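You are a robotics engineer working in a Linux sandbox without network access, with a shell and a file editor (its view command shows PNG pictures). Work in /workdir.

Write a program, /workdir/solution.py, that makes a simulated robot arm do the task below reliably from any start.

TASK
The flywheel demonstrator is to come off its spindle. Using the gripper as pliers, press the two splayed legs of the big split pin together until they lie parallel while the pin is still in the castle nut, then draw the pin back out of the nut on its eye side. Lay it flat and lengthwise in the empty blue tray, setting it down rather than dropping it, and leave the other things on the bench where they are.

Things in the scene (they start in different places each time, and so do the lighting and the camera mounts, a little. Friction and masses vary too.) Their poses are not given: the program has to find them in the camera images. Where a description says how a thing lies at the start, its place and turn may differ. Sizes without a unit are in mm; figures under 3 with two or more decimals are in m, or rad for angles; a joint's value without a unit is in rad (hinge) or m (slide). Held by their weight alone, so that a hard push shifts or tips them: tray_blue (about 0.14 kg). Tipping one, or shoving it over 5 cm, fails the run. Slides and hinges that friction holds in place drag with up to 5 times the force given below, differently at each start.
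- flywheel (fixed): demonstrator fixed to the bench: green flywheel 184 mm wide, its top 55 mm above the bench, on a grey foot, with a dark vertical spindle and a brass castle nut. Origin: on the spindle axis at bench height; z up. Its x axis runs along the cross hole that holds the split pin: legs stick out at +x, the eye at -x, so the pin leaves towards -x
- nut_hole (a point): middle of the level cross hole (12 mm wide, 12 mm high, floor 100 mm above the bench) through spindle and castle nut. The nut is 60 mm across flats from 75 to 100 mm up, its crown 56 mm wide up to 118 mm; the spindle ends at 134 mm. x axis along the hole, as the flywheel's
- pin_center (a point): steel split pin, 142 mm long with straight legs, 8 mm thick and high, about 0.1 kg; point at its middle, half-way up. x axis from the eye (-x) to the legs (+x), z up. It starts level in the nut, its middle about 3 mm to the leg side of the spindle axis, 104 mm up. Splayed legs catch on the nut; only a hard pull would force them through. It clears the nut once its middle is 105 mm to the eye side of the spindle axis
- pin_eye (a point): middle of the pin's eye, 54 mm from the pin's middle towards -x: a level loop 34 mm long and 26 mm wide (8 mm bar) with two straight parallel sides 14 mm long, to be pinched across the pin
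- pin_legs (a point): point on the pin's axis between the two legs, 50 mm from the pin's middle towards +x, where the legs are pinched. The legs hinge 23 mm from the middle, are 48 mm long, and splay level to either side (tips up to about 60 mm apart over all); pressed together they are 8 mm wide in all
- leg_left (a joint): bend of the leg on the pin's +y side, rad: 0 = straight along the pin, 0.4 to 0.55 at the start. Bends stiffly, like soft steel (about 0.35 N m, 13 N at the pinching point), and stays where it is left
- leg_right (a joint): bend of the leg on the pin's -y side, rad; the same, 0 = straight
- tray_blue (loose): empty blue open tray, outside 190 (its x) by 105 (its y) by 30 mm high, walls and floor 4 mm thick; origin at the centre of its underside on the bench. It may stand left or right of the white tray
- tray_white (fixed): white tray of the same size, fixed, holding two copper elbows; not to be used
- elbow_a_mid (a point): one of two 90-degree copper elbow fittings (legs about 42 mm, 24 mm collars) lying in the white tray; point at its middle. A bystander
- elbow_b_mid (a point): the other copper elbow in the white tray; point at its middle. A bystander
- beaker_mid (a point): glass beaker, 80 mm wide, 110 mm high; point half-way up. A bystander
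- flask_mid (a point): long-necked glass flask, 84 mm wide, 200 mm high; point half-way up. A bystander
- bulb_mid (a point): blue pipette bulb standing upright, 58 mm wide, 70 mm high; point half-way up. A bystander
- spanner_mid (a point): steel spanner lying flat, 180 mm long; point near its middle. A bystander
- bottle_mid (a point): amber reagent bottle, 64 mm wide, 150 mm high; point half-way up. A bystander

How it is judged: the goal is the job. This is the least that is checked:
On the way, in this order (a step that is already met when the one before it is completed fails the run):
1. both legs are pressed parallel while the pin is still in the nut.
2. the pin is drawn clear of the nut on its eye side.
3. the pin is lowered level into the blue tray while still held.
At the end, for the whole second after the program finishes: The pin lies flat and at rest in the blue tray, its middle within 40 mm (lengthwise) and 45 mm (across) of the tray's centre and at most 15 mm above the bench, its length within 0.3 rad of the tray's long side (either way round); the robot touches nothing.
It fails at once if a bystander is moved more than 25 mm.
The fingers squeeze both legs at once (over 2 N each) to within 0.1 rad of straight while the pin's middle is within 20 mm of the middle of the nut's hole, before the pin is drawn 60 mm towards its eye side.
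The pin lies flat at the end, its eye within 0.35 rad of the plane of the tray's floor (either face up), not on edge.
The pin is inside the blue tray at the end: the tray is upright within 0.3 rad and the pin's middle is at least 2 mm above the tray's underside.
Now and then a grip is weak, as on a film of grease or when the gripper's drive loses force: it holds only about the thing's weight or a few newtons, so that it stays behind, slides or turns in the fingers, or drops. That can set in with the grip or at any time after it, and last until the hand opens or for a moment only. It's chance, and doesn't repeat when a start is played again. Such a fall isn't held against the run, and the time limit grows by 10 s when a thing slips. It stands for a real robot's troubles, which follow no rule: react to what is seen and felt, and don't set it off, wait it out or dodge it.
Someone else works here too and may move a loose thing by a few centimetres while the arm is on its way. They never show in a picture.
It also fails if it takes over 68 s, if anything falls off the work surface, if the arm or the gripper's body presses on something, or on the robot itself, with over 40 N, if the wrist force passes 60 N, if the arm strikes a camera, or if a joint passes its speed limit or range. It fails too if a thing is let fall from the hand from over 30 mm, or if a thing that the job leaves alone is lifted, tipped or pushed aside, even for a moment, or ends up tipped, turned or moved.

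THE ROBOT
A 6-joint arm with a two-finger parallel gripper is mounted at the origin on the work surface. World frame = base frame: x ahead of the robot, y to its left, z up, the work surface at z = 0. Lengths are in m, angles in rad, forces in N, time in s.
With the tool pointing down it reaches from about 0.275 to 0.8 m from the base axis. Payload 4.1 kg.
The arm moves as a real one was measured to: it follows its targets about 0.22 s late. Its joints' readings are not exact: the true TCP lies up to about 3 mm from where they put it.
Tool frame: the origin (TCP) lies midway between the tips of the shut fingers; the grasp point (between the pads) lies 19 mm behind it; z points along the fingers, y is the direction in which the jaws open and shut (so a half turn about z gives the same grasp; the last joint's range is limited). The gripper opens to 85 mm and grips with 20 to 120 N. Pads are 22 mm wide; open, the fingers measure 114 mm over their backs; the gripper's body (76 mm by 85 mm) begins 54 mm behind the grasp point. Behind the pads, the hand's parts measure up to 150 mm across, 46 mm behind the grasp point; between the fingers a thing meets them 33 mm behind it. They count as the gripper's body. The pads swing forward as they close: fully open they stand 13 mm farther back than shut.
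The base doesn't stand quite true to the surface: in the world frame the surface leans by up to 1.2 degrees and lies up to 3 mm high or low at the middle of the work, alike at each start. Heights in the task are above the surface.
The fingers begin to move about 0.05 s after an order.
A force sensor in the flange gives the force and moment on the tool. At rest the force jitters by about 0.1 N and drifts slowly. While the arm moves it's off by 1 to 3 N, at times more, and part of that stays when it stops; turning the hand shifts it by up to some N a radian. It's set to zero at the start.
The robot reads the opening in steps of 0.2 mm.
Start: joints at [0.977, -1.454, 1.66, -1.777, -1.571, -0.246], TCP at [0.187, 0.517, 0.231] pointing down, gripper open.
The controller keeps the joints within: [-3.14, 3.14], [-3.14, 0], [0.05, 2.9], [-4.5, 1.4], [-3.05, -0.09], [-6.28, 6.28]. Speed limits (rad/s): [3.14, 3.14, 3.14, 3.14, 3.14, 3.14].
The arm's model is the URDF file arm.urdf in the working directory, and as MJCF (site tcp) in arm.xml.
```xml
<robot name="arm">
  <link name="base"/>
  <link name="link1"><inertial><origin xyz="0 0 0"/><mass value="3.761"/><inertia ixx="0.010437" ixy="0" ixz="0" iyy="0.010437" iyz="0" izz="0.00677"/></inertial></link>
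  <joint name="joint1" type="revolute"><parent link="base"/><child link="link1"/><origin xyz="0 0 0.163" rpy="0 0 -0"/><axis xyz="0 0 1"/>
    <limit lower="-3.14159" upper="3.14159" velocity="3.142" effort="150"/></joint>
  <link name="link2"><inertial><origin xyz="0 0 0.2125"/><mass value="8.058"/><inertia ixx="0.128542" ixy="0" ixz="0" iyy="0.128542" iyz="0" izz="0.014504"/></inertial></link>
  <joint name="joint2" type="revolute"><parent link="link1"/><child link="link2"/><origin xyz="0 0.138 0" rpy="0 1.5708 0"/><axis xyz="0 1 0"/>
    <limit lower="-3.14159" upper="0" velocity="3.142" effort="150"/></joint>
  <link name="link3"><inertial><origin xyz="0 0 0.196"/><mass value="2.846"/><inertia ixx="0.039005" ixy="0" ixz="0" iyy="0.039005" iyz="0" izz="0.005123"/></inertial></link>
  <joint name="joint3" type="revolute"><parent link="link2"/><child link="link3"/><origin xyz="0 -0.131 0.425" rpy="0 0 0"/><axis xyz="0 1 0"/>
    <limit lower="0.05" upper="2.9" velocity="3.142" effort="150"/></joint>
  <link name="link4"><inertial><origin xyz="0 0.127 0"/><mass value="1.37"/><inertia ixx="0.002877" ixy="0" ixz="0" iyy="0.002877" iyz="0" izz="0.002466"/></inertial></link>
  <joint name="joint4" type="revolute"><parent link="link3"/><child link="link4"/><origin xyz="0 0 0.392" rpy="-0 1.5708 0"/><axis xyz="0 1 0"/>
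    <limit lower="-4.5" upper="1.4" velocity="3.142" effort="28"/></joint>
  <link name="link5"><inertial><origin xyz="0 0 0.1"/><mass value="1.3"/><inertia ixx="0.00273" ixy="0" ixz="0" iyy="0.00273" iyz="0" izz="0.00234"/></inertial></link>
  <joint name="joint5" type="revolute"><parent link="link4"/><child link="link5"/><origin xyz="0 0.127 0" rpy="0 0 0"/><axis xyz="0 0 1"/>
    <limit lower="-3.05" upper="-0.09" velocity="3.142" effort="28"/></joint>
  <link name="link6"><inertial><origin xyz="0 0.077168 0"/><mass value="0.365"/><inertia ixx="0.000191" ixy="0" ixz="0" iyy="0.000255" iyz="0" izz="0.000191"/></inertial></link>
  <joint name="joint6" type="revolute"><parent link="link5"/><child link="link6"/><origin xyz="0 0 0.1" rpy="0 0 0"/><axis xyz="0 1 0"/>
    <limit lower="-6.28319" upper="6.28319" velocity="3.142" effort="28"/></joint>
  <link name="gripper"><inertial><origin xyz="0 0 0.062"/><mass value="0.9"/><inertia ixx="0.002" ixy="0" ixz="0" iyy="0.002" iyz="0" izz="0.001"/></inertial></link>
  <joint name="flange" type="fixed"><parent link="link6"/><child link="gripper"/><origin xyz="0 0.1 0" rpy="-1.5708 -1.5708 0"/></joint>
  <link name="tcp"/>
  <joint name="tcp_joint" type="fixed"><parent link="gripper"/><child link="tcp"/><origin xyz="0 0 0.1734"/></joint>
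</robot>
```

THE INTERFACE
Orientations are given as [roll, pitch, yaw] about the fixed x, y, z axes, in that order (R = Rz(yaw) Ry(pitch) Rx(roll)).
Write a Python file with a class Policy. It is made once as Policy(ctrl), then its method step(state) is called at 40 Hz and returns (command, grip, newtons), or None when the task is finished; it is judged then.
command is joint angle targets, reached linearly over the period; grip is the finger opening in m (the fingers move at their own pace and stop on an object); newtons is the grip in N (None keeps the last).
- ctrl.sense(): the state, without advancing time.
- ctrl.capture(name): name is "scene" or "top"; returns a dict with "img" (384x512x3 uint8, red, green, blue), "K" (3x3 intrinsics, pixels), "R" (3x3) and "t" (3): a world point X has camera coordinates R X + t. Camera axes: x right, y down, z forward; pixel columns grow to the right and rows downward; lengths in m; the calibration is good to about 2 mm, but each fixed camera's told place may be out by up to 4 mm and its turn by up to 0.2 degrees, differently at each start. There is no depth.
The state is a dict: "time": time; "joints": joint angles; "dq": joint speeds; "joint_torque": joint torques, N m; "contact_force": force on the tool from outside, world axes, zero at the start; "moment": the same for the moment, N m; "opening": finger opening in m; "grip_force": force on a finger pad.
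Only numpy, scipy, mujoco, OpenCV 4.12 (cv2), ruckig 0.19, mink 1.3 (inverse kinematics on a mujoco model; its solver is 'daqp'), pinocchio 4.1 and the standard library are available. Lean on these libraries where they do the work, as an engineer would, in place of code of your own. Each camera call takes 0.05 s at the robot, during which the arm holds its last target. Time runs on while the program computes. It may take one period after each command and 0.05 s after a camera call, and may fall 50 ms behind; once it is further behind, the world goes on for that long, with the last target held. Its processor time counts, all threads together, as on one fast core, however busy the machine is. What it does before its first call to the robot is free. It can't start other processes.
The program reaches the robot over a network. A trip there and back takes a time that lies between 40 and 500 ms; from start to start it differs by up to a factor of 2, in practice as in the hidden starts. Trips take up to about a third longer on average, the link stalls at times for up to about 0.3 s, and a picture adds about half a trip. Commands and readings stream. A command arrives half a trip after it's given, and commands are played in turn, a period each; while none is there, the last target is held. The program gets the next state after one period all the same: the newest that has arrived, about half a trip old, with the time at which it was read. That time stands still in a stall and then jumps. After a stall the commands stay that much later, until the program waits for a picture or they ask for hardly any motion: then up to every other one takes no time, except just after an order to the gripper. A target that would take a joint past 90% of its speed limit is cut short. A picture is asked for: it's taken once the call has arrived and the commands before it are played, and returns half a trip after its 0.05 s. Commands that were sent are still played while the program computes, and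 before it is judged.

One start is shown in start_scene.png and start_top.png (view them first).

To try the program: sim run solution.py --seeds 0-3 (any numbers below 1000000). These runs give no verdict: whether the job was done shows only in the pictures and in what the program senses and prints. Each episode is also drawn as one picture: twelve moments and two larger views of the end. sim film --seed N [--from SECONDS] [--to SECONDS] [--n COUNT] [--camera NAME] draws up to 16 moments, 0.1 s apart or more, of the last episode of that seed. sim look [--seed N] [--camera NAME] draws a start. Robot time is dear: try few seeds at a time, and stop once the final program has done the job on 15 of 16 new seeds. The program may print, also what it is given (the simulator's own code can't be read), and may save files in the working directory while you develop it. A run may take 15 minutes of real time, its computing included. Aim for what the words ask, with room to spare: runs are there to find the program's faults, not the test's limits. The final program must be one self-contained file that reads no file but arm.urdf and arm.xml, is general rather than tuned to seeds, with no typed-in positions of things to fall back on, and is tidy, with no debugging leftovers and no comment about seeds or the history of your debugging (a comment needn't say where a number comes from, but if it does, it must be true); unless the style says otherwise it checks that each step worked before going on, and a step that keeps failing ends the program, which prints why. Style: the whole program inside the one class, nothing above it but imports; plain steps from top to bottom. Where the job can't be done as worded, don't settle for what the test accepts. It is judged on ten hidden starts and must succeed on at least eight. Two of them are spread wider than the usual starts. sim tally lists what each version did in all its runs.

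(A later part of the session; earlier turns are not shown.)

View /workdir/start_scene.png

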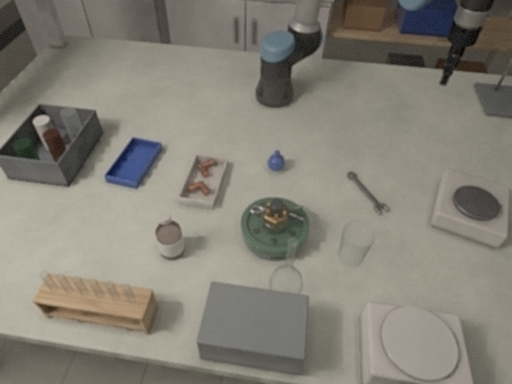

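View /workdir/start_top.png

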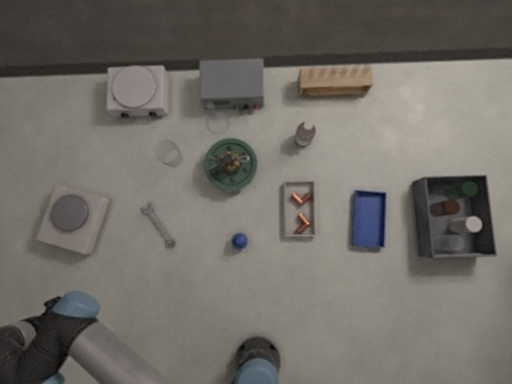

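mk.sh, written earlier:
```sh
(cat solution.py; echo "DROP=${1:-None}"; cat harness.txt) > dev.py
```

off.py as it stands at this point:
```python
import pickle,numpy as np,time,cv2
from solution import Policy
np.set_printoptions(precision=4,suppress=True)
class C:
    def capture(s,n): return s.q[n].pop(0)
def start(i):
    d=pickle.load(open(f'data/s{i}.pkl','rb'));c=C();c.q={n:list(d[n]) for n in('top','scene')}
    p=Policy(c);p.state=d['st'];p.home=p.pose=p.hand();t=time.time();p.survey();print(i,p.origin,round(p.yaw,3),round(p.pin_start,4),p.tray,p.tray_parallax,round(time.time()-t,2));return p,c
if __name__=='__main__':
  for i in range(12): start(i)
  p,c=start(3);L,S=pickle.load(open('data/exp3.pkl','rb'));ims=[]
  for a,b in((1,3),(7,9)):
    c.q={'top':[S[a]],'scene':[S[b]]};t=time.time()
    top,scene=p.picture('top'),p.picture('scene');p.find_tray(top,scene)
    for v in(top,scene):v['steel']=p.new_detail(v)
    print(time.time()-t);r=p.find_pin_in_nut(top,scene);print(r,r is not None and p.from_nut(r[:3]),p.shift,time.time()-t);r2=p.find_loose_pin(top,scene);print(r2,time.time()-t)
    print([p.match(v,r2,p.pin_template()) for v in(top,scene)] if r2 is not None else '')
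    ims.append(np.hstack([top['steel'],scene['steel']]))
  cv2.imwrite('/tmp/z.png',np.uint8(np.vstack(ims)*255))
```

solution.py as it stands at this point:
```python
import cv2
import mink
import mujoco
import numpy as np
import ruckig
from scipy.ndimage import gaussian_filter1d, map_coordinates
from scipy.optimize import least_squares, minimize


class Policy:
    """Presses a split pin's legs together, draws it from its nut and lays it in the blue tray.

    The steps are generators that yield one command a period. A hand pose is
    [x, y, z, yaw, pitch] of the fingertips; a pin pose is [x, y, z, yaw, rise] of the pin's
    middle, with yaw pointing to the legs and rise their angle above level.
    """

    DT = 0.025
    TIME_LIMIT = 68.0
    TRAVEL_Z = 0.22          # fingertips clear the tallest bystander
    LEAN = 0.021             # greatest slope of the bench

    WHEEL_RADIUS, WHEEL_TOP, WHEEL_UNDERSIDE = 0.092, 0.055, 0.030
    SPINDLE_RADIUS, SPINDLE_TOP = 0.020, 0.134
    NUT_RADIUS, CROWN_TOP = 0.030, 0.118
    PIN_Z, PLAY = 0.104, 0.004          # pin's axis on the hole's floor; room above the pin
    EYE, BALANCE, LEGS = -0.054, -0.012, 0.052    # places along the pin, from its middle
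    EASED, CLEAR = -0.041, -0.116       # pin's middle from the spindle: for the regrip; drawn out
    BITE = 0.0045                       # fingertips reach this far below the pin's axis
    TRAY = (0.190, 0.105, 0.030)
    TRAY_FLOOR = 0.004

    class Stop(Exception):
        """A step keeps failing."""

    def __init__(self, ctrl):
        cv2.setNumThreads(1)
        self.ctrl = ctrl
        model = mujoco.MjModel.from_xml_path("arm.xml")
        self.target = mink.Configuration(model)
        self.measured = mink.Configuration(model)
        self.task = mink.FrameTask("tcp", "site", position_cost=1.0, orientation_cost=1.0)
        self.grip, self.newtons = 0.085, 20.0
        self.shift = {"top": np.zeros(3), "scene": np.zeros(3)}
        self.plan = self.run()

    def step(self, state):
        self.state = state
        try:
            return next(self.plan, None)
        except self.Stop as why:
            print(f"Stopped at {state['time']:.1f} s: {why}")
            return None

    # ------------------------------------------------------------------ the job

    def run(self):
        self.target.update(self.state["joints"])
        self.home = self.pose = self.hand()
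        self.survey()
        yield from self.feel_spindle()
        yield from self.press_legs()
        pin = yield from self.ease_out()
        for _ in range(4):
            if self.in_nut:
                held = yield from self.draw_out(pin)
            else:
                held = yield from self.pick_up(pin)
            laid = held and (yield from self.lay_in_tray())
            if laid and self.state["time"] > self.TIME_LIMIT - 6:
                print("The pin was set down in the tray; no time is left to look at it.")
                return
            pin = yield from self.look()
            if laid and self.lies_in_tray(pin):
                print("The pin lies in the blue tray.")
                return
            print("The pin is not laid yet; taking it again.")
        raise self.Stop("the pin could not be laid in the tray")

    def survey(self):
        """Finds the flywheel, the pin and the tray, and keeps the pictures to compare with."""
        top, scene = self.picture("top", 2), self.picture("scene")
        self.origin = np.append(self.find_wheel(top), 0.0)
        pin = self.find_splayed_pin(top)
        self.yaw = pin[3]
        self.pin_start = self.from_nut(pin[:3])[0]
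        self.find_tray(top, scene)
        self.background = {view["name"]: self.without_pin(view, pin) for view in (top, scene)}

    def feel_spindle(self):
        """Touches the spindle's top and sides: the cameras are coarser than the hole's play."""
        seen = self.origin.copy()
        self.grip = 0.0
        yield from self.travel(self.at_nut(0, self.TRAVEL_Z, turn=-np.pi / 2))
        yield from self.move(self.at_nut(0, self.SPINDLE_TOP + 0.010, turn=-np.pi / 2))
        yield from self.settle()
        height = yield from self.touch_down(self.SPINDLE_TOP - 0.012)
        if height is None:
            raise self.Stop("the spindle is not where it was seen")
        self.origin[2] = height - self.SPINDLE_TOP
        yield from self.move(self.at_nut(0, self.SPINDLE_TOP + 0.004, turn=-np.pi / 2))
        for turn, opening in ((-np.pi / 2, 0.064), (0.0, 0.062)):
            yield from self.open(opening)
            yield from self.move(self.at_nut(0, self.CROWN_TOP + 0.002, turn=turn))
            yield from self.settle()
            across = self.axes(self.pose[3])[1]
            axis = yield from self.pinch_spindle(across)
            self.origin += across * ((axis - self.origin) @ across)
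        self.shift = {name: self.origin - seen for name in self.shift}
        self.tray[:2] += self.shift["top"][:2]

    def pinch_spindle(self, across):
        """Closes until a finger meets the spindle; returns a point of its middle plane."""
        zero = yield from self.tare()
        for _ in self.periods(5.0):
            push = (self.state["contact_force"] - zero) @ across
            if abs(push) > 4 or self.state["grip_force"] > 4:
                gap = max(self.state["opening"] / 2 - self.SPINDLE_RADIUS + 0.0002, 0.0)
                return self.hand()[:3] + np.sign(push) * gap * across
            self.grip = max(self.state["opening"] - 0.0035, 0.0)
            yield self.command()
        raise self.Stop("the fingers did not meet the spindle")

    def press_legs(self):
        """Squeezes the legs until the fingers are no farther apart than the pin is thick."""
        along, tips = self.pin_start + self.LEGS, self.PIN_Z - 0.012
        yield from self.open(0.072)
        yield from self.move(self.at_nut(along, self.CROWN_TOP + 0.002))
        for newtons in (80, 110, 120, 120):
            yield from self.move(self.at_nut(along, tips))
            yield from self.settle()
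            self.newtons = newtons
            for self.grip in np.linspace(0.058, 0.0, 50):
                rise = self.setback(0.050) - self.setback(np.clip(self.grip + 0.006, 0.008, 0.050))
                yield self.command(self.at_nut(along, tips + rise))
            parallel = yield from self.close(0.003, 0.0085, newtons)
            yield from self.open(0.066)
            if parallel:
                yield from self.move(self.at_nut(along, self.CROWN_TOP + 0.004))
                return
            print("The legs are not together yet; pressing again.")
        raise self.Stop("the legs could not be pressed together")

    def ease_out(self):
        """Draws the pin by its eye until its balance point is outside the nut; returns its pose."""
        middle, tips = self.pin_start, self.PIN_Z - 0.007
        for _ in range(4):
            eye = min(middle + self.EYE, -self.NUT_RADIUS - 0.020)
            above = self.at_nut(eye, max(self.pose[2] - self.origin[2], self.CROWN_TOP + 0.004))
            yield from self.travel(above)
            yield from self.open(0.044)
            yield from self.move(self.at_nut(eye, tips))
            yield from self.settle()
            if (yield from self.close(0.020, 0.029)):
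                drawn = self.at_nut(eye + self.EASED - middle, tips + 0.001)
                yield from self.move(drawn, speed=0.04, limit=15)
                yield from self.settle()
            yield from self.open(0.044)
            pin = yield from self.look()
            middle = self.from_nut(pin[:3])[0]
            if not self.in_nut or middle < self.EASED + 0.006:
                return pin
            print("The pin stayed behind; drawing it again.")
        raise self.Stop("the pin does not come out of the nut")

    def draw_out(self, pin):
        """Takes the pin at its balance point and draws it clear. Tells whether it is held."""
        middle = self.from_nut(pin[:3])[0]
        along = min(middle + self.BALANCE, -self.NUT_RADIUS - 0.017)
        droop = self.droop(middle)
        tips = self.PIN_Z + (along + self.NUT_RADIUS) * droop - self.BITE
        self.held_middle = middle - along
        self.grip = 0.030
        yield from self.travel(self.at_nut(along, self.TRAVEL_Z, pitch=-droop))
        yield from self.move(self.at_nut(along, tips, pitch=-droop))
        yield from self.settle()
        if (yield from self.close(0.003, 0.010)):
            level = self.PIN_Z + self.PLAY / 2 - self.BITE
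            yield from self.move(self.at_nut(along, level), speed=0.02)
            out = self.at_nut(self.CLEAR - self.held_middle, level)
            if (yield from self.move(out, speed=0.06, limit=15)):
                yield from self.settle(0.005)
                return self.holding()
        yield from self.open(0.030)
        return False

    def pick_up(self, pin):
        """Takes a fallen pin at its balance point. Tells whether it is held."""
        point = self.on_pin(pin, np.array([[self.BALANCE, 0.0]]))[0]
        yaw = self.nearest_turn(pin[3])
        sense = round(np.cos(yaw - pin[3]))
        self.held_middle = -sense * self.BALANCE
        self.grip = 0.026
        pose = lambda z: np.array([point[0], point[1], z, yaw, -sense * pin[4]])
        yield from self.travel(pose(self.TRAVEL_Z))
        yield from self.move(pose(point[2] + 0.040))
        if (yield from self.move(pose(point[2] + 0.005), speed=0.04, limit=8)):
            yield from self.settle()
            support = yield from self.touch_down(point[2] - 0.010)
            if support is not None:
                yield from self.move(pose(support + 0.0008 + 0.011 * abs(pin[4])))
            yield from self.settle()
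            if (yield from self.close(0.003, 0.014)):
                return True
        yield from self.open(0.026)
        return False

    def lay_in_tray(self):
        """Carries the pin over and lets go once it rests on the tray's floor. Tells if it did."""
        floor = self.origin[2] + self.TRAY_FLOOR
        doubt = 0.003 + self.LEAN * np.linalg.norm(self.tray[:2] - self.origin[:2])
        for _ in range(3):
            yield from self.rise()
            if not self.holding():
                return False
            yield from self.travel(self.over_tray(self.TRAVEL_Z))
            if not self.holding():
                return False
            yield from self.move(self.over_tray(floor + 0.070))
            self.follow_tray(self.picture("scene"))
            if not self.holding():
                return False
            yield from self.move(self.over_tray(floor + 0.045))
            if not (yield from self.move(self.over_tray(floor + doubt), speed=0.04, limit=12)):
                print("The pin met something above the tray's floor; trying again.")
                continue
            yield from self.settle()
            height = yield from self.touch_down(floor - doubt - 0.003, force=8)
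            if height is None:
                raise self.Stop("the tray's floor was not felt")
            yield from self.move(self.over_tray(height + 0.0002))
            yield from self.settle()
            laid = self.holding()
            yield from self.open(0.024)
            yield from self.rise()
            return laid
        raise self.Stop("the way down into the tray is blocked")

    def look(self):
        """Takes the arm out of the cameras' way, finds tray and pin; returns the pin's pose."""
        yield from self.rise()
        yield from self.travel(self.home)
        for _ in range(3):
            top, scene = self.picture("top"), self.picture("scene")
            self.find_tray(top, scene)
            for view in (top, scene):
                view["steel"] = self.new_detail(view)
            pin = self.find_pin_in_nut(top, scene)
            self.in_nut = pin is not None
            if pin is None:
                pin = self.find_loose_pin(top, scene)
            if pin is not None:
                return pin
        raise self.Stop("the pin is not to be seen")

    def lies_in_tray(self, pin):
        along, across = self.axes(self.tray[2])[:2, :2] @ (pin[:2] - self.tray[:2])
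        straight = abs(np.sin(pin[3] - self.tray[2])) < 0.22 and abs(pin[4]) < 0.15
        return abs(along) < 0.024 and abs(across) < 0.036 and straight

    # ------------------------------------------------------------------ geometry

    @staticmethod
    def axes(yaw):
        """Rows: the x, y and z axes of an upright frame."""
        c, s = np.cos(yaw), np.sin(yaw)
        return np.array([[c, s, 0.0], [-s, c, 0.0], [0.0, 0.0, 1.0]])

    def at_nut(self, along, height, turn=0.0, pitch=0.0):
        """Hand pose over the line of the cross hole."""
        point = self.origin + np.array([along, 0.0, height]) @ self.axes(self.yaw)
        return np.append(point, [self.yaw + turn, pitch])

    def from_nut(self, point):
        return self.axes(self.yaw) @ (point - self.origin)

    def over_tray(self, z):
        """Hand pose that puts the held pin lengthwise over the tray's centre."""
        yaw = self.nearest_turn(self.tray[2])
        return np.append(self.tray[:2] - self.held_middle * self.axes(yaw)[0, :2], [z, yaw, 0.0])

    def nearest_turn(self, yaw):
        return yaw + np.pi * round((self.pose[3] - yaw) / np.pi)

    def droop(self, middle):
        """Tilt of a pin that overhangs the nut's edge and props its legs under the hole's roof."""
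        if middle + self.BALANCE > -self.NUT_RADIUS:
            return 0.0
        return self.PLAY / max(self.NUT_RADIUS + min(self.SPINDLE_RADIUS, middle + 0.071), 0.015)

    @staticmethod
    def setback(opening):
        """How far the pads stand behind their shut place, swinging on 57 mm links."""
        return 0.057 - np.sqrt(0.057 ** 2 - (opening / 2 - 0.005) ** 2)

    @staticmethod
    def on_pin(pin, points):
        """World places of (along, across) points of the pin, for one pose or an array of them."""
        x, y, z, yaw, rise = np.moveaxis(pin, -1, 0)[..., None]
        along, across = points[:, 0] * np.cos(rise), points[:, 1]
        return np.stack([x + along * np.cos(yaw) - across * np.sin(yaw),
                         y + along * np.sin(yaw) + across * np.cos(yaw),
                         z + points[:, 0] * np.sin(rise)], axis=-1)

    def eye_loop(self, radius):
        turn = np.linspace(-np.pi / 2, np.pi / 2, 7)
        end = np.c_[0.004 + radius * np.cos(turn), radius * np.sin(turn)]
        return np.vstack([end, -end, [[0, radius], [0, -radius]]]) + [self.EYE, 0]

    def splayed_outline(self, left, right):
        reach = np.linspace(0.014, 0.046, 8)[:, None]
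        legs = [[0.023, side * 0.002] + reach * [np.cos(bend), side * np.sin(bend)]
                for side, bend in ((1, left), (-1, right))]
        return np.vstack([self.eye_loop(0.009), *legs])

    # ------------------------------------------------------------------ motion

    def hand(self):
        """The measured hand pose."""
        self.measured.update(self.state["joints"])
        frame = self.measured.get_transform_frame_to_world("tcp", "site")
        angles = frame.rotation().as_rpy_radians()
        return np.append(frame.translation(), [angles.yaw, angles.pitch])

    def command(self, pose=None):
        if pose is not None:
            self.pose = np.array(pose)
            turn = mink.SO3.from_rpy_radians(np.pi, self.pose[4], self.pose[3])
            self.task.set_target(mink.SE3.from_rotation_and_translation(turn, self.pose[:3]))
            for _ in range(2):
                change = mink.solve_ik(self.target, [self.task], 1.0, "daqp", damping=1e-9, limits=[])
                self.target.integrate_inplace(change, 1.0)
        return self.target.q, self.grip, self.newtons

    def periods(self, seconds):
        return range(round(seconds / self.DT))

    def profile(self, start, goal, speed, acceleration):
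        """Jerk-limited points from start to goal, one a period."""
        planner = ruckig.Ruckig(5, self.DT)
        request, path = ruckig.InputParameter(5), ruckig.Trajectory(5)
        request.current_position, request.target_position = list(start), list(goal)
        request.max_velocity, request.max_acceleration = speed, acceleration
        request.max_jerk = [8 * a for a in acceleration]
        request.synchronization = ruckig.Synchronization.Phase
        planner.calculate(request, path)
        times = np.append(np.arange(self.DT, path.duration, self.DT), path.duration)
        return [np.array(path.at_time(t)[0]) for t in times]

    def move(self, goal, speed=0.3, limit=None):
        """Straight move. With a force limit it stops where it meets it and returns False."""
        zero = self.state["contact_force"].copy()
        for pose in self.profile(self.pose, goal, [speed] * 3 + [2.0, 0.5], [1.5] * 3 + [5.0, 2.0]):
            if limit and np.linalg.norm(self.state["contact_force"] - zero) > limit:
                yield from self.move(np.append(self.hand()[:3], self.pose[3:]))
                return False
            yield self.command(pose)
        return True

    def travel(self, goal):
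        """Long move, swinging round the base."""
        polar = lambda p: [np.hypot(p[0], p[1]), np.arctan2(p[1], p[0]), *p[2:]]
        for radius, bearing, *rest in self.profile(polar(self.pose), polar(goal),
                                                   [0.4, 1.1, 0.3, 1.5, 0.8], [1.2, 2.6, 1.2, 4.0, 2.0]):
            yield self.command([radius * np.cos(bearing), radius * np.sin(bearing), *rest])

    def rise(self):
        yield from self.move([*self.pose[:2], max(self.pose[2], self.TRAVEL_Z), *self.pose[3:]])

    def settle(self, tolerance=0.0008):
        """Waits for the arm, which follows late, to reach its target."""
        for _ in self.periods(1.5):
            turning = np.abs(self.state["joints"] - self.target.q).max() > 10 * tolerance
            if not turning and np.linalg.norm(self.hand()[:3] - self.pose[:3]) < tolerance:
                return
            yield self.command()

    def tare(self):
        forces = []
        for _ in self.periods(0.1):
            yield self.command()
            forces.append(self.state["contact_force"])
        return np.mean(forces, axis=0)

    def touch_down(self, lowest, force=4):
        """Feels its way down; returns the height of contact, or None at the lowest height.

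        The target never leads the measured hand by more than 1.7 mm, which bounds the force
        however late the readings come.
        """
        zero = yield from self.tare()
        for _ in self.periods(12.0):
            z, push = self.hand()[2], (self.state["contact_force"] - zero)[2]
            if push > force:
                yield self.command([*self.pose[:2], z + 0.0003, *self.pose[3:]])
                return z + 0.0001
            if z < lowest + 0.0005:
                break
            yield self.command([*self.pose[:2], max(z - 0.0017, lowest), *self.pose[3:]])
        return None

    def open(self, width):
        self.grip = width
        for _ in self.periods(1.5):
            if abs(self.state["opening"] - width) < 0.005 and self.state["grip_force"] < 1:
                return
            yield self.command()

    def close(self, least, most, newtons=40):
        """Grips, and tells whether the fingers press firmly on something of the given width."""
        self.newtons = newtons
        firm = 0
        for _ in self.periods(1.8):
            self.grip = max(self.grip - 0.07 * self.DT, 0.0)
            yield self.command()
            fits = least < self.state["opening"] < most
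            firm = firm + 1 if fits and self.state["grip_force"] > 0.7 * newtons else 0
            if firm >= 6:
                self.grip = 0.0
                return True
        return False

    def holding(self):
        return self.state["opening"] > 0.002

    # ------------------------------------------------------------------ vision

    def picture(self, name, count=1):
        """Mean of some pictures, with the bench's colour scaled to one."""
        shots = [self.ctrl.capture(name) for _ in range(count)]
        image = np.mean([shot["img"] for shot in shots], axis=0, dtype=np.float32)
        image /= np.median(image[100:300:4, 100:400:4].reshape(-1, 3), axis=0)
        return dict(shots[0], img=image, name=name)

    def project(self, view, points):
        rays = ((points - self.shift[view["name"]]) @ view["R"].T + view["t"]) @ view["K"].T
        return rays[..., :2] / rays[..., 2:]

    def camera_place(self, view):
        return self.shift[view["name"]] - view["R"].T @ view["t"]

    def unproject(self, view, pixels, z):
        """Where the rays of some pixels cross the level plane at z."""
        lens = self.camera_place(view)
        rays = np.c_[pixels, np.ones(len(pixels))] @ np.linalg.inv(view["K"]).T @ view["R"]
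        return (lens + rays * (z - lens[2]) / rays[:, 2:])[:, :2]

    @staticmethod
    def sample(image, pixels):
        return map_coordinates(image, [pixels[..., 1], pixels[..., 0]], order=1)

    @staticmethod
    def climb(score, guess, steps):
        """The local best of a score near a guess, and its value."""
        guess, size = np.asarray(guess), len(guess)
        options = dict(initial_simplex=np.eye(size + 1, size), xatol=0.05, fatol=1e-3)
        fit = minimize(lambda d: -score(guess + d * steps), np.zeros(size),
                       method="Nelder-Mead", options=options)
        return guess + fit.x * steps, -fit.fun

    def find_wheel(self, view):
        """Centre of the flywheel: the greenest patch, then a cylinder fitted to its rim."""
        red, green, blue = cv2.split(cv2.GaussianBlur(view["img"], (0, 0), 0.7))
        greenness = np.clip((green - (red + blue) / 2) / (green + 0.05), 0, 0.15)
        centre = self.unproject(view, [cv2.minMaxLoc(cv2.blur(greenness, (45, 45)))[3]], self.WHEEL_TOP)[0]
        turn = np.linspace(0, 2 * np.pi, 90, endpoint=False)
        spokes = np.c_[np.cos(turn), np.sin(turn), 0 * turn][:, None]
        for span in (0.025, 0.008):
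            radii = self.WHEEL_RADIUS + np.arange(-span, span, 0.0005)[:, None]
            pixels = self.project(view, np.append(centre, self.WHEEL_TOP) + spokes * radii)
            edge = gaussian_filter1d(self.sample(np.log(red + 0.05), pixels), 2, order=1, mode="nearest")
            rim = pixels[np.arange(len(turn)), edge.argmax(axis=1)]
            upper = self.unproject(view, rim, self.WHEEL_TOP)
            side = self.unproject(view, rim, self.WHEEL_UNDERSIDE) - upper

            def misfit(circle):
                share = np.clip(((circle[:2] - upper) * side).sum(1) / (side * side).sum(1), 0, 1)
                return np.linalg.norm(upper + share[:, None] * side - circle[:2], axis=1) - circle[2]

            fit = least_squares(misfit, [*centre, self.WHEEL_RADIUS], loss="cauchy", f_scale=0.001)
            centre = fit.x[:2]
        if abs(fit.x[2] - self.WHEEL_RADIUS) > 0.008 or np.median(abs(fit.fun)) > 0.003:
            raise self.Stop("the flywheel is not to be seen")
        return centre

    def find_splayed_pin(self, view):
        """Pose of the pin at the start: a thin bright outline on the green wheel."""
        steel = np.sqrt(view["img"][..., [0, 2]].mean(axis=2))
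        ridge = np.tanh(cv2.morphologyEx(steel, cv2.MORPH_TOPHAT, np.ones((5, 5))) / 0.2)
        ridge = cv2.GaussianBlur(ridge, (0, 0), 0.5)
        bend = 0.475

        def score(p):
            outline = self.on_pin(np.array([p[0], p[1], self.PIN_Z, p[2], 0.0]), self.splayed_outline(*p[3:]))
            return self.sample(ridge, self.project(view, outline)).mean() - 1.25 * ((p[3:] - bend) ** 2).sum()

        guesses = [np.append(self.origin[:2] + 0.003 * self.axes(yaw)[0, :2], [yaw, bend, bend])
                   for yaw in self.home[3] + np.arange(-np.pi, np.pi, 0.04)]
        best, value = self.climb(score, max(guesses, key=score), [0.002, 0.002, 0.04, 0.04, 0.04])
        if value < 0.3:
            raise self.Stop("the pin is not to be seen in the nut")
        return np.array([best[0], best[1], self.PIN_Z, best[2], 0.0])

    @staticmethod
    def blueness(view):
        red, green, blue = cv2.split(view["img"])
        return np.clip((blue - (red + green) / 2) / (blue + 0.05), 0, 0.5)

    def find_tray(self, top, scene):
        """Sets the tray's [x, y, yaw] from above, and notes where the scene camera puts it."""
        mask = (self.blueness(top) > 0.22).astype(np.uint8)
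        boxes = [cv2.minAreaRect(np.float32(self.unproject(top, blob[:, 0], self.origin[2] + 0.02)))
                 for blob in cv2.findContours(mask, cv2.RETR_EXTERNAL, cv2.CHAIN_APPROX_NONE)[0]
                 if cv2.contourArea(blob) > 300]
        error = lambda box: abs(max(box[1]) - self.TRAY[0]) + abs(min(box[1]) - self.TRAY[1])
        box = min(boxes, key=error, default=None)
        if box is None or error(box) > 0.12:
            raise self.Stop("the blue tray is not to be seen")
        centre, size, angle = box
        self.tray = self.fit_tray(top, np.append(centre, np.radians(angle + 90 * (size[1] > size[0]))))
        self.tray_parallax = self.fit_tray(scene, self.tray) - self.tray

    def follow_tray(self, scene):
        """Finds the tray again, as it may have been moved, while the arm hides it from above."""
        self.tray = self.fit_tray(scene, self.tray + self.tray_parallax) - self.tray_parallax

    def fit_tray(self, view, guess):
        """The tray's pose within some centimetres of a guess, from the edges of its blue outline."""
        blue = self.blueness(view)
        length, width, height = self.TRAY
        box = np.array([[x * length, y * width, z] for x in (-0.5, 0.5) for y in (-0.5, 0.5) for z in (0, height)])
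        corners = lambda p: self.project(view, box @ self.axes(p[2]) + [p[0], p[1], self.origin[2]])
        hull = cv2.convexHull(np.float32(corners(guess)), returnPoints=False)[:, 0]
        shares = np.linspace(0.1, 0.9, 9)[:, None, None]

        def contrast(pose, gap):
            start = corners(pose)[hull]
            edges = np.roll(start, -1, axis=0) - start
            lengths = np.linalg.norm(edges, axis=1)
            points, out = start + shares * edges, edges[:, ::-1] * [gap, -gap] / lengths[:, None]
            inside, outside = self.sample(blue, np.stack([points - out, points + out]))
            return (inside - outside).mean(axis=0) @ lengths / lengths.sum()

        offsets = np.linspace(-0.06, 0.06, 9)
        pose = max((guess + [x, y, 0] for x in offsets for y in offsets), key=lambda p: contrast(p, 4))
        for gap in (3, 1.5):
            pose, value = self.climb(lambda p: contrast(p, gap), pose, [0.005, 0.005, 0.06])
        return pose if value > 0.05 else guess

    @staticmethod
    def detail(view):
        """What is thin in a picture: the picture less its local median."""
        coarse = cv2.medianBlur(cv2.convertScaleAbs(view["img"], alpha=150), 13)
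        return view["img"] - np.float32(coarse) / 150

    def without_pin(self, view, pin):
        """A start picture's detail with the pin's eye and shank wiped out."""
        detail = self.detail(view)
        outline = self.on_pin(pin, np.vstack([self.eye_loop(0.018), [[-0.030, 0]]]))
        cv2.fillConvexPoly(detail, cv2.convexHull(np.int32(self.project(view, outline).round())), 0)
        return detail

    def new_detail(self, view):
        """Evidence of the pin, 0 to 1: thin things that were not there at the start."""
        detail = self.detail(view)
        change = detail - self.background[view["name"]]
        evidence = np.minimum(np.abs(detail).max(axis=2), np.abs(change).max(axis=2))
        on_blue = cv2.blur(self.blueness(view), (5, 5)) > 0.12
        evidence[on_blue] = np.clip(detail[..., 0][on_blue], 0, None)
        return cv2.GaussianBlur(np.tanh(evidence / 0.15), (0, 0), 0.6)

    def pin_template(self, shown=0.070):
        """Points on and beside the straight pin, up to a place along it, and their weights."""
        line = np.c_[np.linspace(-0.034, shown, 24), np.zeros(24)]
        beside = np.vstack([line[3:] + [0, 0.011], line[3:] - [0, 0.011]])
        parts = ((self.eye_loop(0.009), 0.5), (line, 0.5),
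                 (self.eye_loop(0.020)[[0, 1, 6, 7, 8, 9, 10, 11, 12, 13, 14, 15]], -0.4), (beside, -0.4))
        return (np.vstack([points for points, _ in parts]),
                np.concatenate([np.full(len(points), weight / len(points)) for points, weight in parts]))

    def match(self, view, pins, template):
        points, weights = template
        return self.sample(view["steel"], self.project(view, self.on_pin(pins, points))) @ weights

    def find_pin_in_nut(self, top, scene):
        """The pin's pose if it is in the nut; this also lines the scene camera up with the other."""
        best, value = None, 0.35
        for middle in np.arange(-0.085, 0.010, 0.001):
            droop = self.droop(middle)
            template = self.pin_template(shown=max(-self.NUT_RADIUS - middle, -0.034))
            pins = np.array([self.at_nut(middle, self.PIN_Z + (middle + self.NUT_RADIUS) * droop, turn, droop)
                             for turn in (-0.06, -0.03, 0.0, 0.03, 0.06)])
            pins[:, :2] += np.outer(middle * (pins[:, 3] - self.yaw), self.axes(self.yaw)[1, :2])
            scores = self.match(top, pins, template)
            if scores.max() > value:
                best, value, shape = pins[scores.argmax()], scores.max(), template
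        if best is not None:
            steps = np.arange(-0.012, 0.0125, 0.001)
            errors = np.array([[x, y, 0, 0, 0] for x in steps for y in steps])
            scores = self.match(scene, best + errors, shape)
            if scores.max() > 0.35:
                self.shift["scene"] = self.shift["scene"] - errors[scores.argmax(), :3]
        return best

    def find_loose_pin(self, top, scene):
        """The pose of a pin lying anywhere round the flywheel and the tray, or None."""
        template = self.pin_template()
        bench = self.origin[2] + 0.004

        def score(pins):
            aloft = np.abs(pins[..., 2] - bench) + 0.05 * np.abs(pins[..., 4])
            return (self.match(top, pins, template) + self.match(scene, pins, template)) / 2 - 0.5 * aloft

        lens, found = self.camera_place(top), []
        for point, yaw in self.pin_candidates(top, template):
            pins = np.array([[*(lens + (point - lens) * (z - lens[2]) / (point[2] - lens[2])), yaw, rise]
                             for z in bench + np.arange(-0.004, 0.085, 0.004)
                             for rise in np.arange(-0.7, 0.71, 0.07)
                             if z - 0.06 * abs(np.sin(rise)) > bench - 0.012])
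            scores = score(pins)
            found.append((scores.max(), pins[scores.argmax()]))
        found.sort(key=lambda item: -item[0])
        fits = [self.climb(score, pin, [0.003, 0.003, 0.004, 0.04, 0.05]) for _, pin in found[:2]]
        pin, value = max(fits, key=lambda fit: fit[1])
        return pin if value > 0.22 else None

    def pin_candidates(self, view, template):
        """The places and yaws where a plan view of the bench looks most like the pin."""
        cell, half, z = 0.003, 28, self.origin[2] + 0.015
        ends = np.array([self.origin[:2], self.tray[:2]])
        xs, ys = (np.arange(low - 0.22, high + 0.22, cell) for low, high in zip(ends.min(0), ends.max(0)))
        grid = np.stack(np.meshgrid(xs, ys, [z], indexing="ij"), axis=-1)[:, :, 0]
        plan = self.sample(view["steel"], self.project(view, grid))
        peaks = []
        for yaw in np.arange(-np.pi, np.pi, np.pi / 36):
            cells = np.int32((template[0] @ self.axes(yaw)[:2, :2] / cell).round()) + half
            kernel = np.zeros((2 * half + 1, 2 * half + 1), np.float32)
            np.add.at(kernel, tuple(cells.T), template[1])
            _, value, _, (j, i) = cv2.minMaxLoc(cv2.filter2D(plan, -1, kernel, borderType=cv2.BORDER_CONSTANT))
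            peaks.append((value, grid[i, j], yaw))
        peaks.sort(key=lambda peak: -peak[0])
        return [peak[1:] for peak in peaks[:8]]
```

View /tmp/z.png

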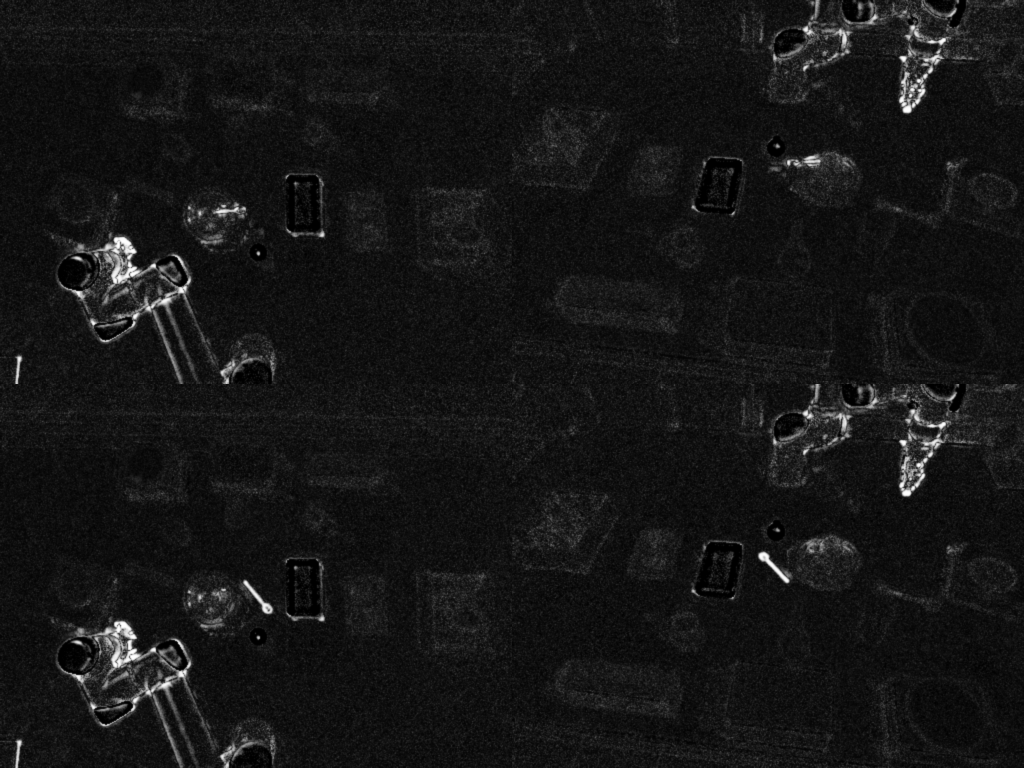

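```bash
cd /workdir; python3 - <<'E'
s=open('solution.py').read()
a=s.index("    @staticmethod\n    def detail"); b=s.index("    def pin_template")
s=s[:a]+'''    def without_pin(self, view, pin):
        """A start picture with the pin's eye painted over in the wheel's colour."""
        turn = np.linspace(0, 2 * np.pi, 40)
        ring = self.origin + np.c_[0.06 * np.cos(turn), 0.06 * np.sin(turn), 0 * turn + self.WHEEL_TOP]
        columns, rows = np.int32(self.project(view, ring)).T
        colour = np.median(view["img"][rows, columns], axis=0)
        outline = self.project(view, self.on_pin(pin, self.eye_loop(0.016)))
        image = view["img"].copy()
        cv2.fillConvexPoly(image, cv2.convexHull(np.int32(outline.round())), colour.tolist())
        return dict(view, img=image)

    def pin_evidence(self, view):
        """From 0 to 1: what is new since the start; by the tray, which may move, what is thin."""
        start = self.background[view["name"]]
        evidence = np.abs(view["img"] - start["img"]).max(axis=2)
        detail = view["img"] - np.float32(cv2.medianBlur(cv2.convertScaleAbs(view["img"], alpha=150), 13)) / 150
        blue, was_blue = (cv2.blur(self.blueness(v), (5, 5)) > 0.1 for v in (view, start))
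        by_tray = cv2.dilate(np.uint8(blue != was_blue), np.ones((9, 9))) > 0
        thin = np.abs(detail).max(axis=2)
        evidence[by_tray] = np.minimum(evidence, thin)[by_tray]
        evidence[was_blue] = thin[was_blue]
        evidence[blue] = np.clip(detail[..., 0], 0, None)[blue]
        return cv2.GaussianBlur(np.tanh(evidence / 0.15), (0, 0), 0.6)

'''+s[b:]
s=s.replace("self.new_detail","self.pin_evidence")
open('solution.py','w').write(s)
E
sed -i 's/new_detail/pin_evidence/; s/for i in range(12): start(i)/pass/' off.py; python3 off.py
```

View /tmp/z.png

```text
3 [0.4771 0.1569 0.    ] 1.665 0.0024 [ 0.5336 -0.184   0.0159] [0.0053 0.0056 0.0249] 0.16
0.6281414031982422
[0.4819 0.1051 0.1022 1.6647 0.0816] [-0.052   0.      0.1022] {'top': array([0., 0., 0.]), 'scene': array([-0.002,  0.001,  0.   ])} 0.7111594676971436
None 1.5322399139404297

0.19646596908569336
[0.4766 0.1619 0.104  1.6647 0.    ] [ 0.005 -0.     0.104] {'top': array([0., 0., 0.]), 'scene': array([ 0.003, -0.004,  0.   ])} 0.23904132843017578
[ 0.4846 -0.0057 -0.0027  0.7281 -0.0039] 0.9041500091552734
[np.float64(0.7336498327375875), np.float64(0.7376273014360949)]
```

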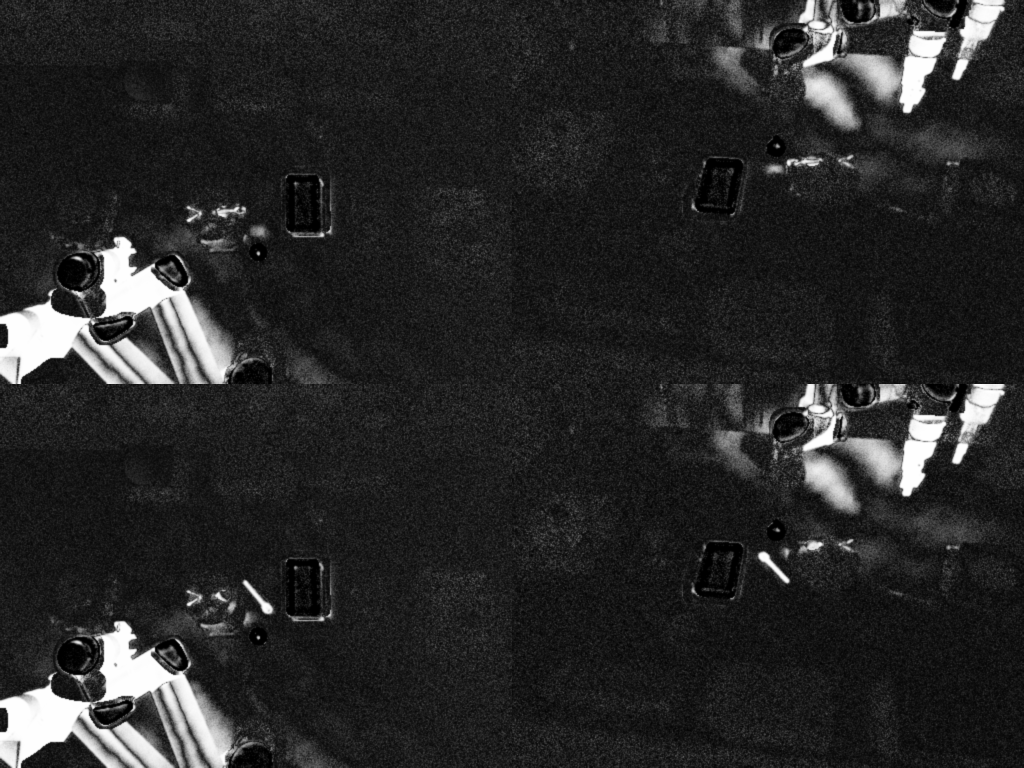

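```bash
cd /workdir; python3 - <<'E'
s=open('solution.py').read()
a=s.index("    def without_pin"); b=s.index("        detail = view")
s=s[:a]+'''    def without_pin(self, view, pin):
        """A start picture with the pin's bright eye wiped out."""
        outline = self.project(view, self.on_pin(pin, self.eye_loop(0.018)))
        eye = cv2.fillConvexPoly(np.zeros(view["img"].shape, np.uint8),
                                 cv2.convexHull(np.int32(outline.round())), (1, 1, 1))
        wiped = cv2.morphologyEx(view["img"], cv2.MORPH_OPEN, np.ones((9, 9)))
        return dict(view, img=np.where(eye, wiped, view["img"]))

    def pin_evidence(self, view):
        """From 0 to 1: what is new since the start; by the tray, which may move, what is thin."""
        start = self.background[view["name"]]
        change = view["img"] - start["img"]
        dark = cv2.erode(start["img"][..., 0], np.ones((3, 3))) < 0.45
        evidence = np.where(dark & (start["img"][..., 0] < 0.7), np.clip(change[..., 0], 0, None), np.abs(change).max(axis=2))
'''+s[b:]
open('solution.py','w').write(s)
E
cat >> off.py <<'E'
  z=lambda a,top:cv2.resize(a[180:250,170:280] if top else a[130:200,250:360],None,fx=6,fy=6,interpolation=cv2.INTER_CUBIC)
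  rows=[np.hstack([z(i[:,:512],1),z(i[:,512:],0)]) for i in ims]
  rows=[cv2.cvtColor(r,cv2.COLOR_GRAY2BGR) for r in rows]+[np.hstack([z(p.background['top']['img'],1),z(p.background['scene']['img'],0)])[...,::-1]*.8]
  cv2.imwrite('/tmp/z.png',np.uint8(np.clip(np.vstack(rows),0,1)*255))
E
python3 off.py
```

View /tmp/z.png

```text
3 [0.4771 0.1569 0.    ] 1.665 0.0024 [ 0.5336 -0.184   0.0159] [0.0053 0.0056 0.0249] 0.15
0.73819899559021
[0.4775 0.1539 0.104  1.7247 0.    ] [-0.003  -0.0002  0.104 ] {'top': array([0., 0., 0.]), 'scene': array([0.004, 0.003, 0.   ])} 0.7961604595184326
[ 0.4843  0.1047  0.08    1.6484 -0.2549] 1.6094179153442383
[np.float64(0.4872718756752355), np.float64(0.27468880835166654)]
0.18004107475280762
None False {'top': array([0., 0., 0.]), 'scene': array([0.004, 0.003, 0.   ])} 0.20778107643127441
[ 0.4864 -0.0025  0.0028  0.7022  0.0575] 0.9776298999786377
[np.float64(0.7238912855585417), np.float64(0.7231896306077638)]
```

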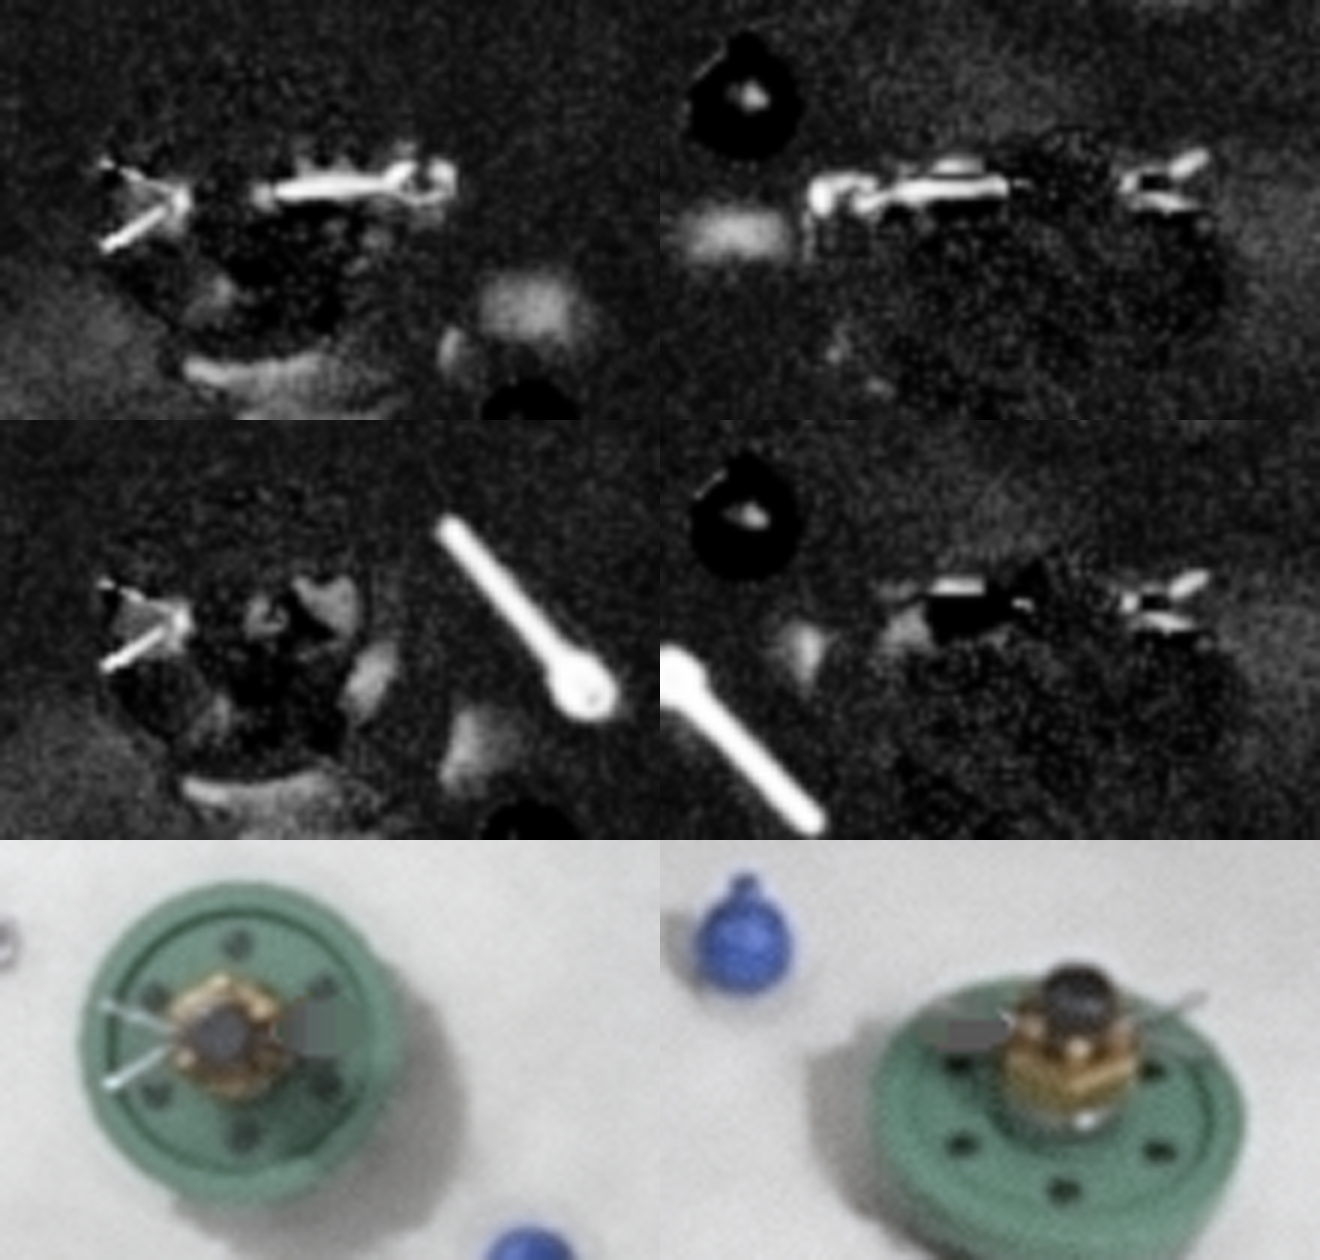

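```bash
cd /workdir; python3 - <<'E'
s=open('solution.py').read()
a=s.index("    def without_pin"); b=s.index("        detail = view")
s=s[:a]+'''    def region(self, view, points):
        """Mask of the pixels within the outline of some world points."""
        hull = cv2.convexHull(np.int32(self.project(view, points).round()))
        return cv2.fillConvexPoly(np.zeros(view["img"].shape[:2], np.uint8), hull, 1) > 0

    def without_pin(self, view, pin):
        """A start picture with the pin's bright eye wiped out, and a mask of the wheel's face."""
        eye = self.region(view, self.on_pin(pin, self.eye_loop(0.018)))
        wiped = cv2.morphologyEx(view["img"], cv2.MORPH_OPEN, np.ones((9, 9)))
        turn = np.linspace(0, 2 * np.pi, 40)
        rim = (self.WHEEL_RADIUS - 0.004) * np.c_[np.cos(turn), np.sin(turn), 0 * turn]
        wheel = self.region(view, self.origin + rim + [0, 0, self.WHEEL_TOP])
        return dict(img=np.where(eye[..., None], wiped, view["img"]), wheel=wheel)

    def pin_evidence(self, view):
        """From 0 to 1: what is new since the start; by the tray, which may move, what is thin."""
        start = self.background[view["name"]]
        change = view["img"] - start["img"]
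        evidence = np.where(start["wheel"], np.clip(change[..., 0], 0, None), np.abs(change).max(axis=2))
'''+s[b:]
a=s.index("    def pin_template"); b=s.index("    def find_loose_pin")
s=s[:a]+'''    def pin_template(self):
        """Points on and beside the straight pin, and their weights."""
        line = np.c_[np.linspace(-0.034, 0.070, 24), np.zeros(24)]
        beside = np.vstack([line[3:] + [0, 0.011], line[3:] - [0, 0.011]])
        round_eye = self.eye_loop(0.020)
        round_eye = round_eye[round_eye[:, 0] < self.EYE + 0.016]
        parts = ((self.eye_loop(0.009), 0.5), (line, 0.5), (round_eye, -0.4), (beside, -0.4))
        return (np.vstack([points for points, _ in parts]),
                np.concatenate([np.full(len(points), weight / len(points)) for points, weight in parts]))

    def match(self, view, pins, template):
        points, weights = template
        return self.sample(view["steel"], self.project(view, self.on_pin(pins, points))) @ weights

    def find_pin_in_nut(self, top, scene):
        """The pin's pose if it is in the nut; this also lines the scene camera up with the other."""
        millimetres = lambda *spans: np.mgrid[tuple(slice(*span) for span in spans)] / 1000
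        along, across = millimetres((-190, 55), (-40, 41))
        to_eye = np.abs(np.hypot(np.clip(np.abs(along - self.EYE) - 0.004, 0, None), across) - 0.009)
        to_shank = np.hypot(np.clip(self.EYE + 0.013 - along, 0, None), across)
        drawing = np.float32(np.exp(-(np.minimum(to_eye, to_shank) / 0.005) ** 2))
        along, across = millimetres((-175, -34), (-28, 29))
        height = self.PIN_Z + (along + self.NUT_RADIUS) * self.droop(self.EASED)
        strip = self.origin + np.stack([along, across, height], axis=-1) @ self.axes(self.yaw)
        fits = []
        for view in (top, scene):
            seen = self.sample(view["steel"], self.project(view, strip))
            _, value, _, (column, row) = cv2.minMaxLoc(cv2.matchTemplate(drawing, seen, cv2.TM_CCOEFF_NORMED))
            fits.append((value, np.array([15 - row, 12 - column, 0]) / 1000))
        (value, place), (scene_value, scene_place) = fits
        print("innut", fits)
        if value < 0.55 or abs(place[1]) > 0.008:
            return None
        error = scene_place - place
        if scene_value > 0.55 and np.abs(error).max() < 0.015:
            self.shift["scene"] = self.shift["scene"] - error @ self.axes(self.yaw)
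        droop = self.droop(place[0])
        return self.at_nut(place[0], self.PIN_Z + (place[0] + self.NUT_RADIUS) * droop, pitch=droop)

'''+s[b:]
open('solution.py','w').write(s)
E
python3 off.py; sh mk.sh; sim run dev.py --seeds 0-3
```

```text
3 [0.4771 0.1569 0.    ] 1.665 0.0024 [ 0.5336 -0.184   0.0159] [0.0053 0.0056 0.0249] 0.2
0.8365762233734131
innut [(0.8578025102615356, array([-0.052, -0.001,  0.   ])), (0.7251672148704529, array([-0.052, -0.001,  0.   ]))]
[0.4819 0.1051 0.1022 1.6647 0.0816] [-0.052   0.      0.1022] {'top': array([0., 0., 0.]), 'scene': array([0., 0., 0.])} 0.8566062450408936
[ 0.4839  0.1044  0.0868  1.6447 -0.1989] 1.7048430442810059
[np.float64(0.489342568829253), np.float64(0.27234106409810016)]
0.32093119621276855
innut [(0.2381492406129837, array([-0.088, -0.009,  0.   ])), (0.3536178171634674, array([-0.071, -0.012,  0.   ]))]
None False {'top': array([0., 0., 0.]), 'scene': array([0., 0., 0.])} 0.33486413955688477
[ 0.4863 -0.0029  0.004   0.709   0.0283] 1.1751923561096191
[np.float64(0.7332155523664784), np.float64(0.7382525007571382)]
seed 0: ran (33.51 s, 0.09 s of it while the program computed)
  peaks (forces smoothed over 0.04 s; joint_speed as a share of its limit): {'wrist_N': 23.77, 'joint_speed': 0.62}
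  printed:
    13.7 feel_spindle F27 None origin [ 0.4639  0.0354 -0.0025] yaw 1.126 shift [-4.6082 -0.6572 -2.4931] start 0.0038
    The legs are not together yet; pressing again.
    The legs are not together yet; pressing again.
    The legs are not together yet; pressing again.
    The legs are not together yet; pressing again.
    Stopped at 32.0 s: the legs could not be pressed together
    ID 1697946
seed 1: ran (31.91 s, 0.15 s of it while the program computed)
  peaks (forces smoothed over 0.04 s; joint_speed as a share of its limit): {'wrist_N': 26.75, 'joint_speed': 0.62}
  printed:
    12.2 feel_spindle F24 None origin [ 0.4853  0.2358 -0.0003] yaw 1.983 shift [ 0.8503 -7.3823 -0.2786] start 0.0017
    The legs are not together yet; pressing again.
    The legs are not together yet; pressing again.
    The legs are not together yet; pressing again.
    The legs are not together yet; pressing again.
    Stopped at 30.5 s: the legs could not be pressed together
    ID 1737199
seed 2: ran (31.39 s, 0.14 s of it while the program computed)
  peaks (forces smoothed over 0.04 s; joint_speed as a share of its limit): {'wrist_N': 14.78, 'joint_speed': 0.62}
  printed:
    12.1 feel_spindle F19 None origin [ 0.6202  0.051  -0.0016] yaw 1.188 shift [-6.9861 -0.2469 -1.5781] start 0.0030
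    The legs are not together yet; pressing again.
    The legs are not together yet; pressing again.
    The legs are not together yet; pressing again.
    The legs are not together yet; pressing again.
    Stopped at 30.0 s: the legs could not be pressed together
    ID 1711386
seed 3: ran (33.64 s, 0.17 s of it while the program computed)
  peaks (forces smoothed over 0.04 s; joint_speed as a share of its limit): {'wrist_N': 28.1, 'joint_speed': 0.62}
  printed:
    13.8 feel_spindle F23 None origin [ 0.4756  0.1587 -0.0012] yaw 1.663 shift [-1.5655  1.8479 -1.1899] start 0.0024
    The legs are not together yet; pressing again.
    The legs are not together yet; pressing again.
    The legs are not together yet; pressing again.
    The legs are not together yet; pressing again.
    Stopped at 32.2 s: the legs could not be pressed together
    ID 1731409
seed 0 drawn, picture: /workdir/pics/film_18_0.png
seed 1 drawn, picture: /workdir/pics/film_18_1.png
seed 2 drawn, picture: /workdir/pics/film_18_2.png
seed 3 drawn, picture: /workdir/pics/film_18_3.png
4 run
```

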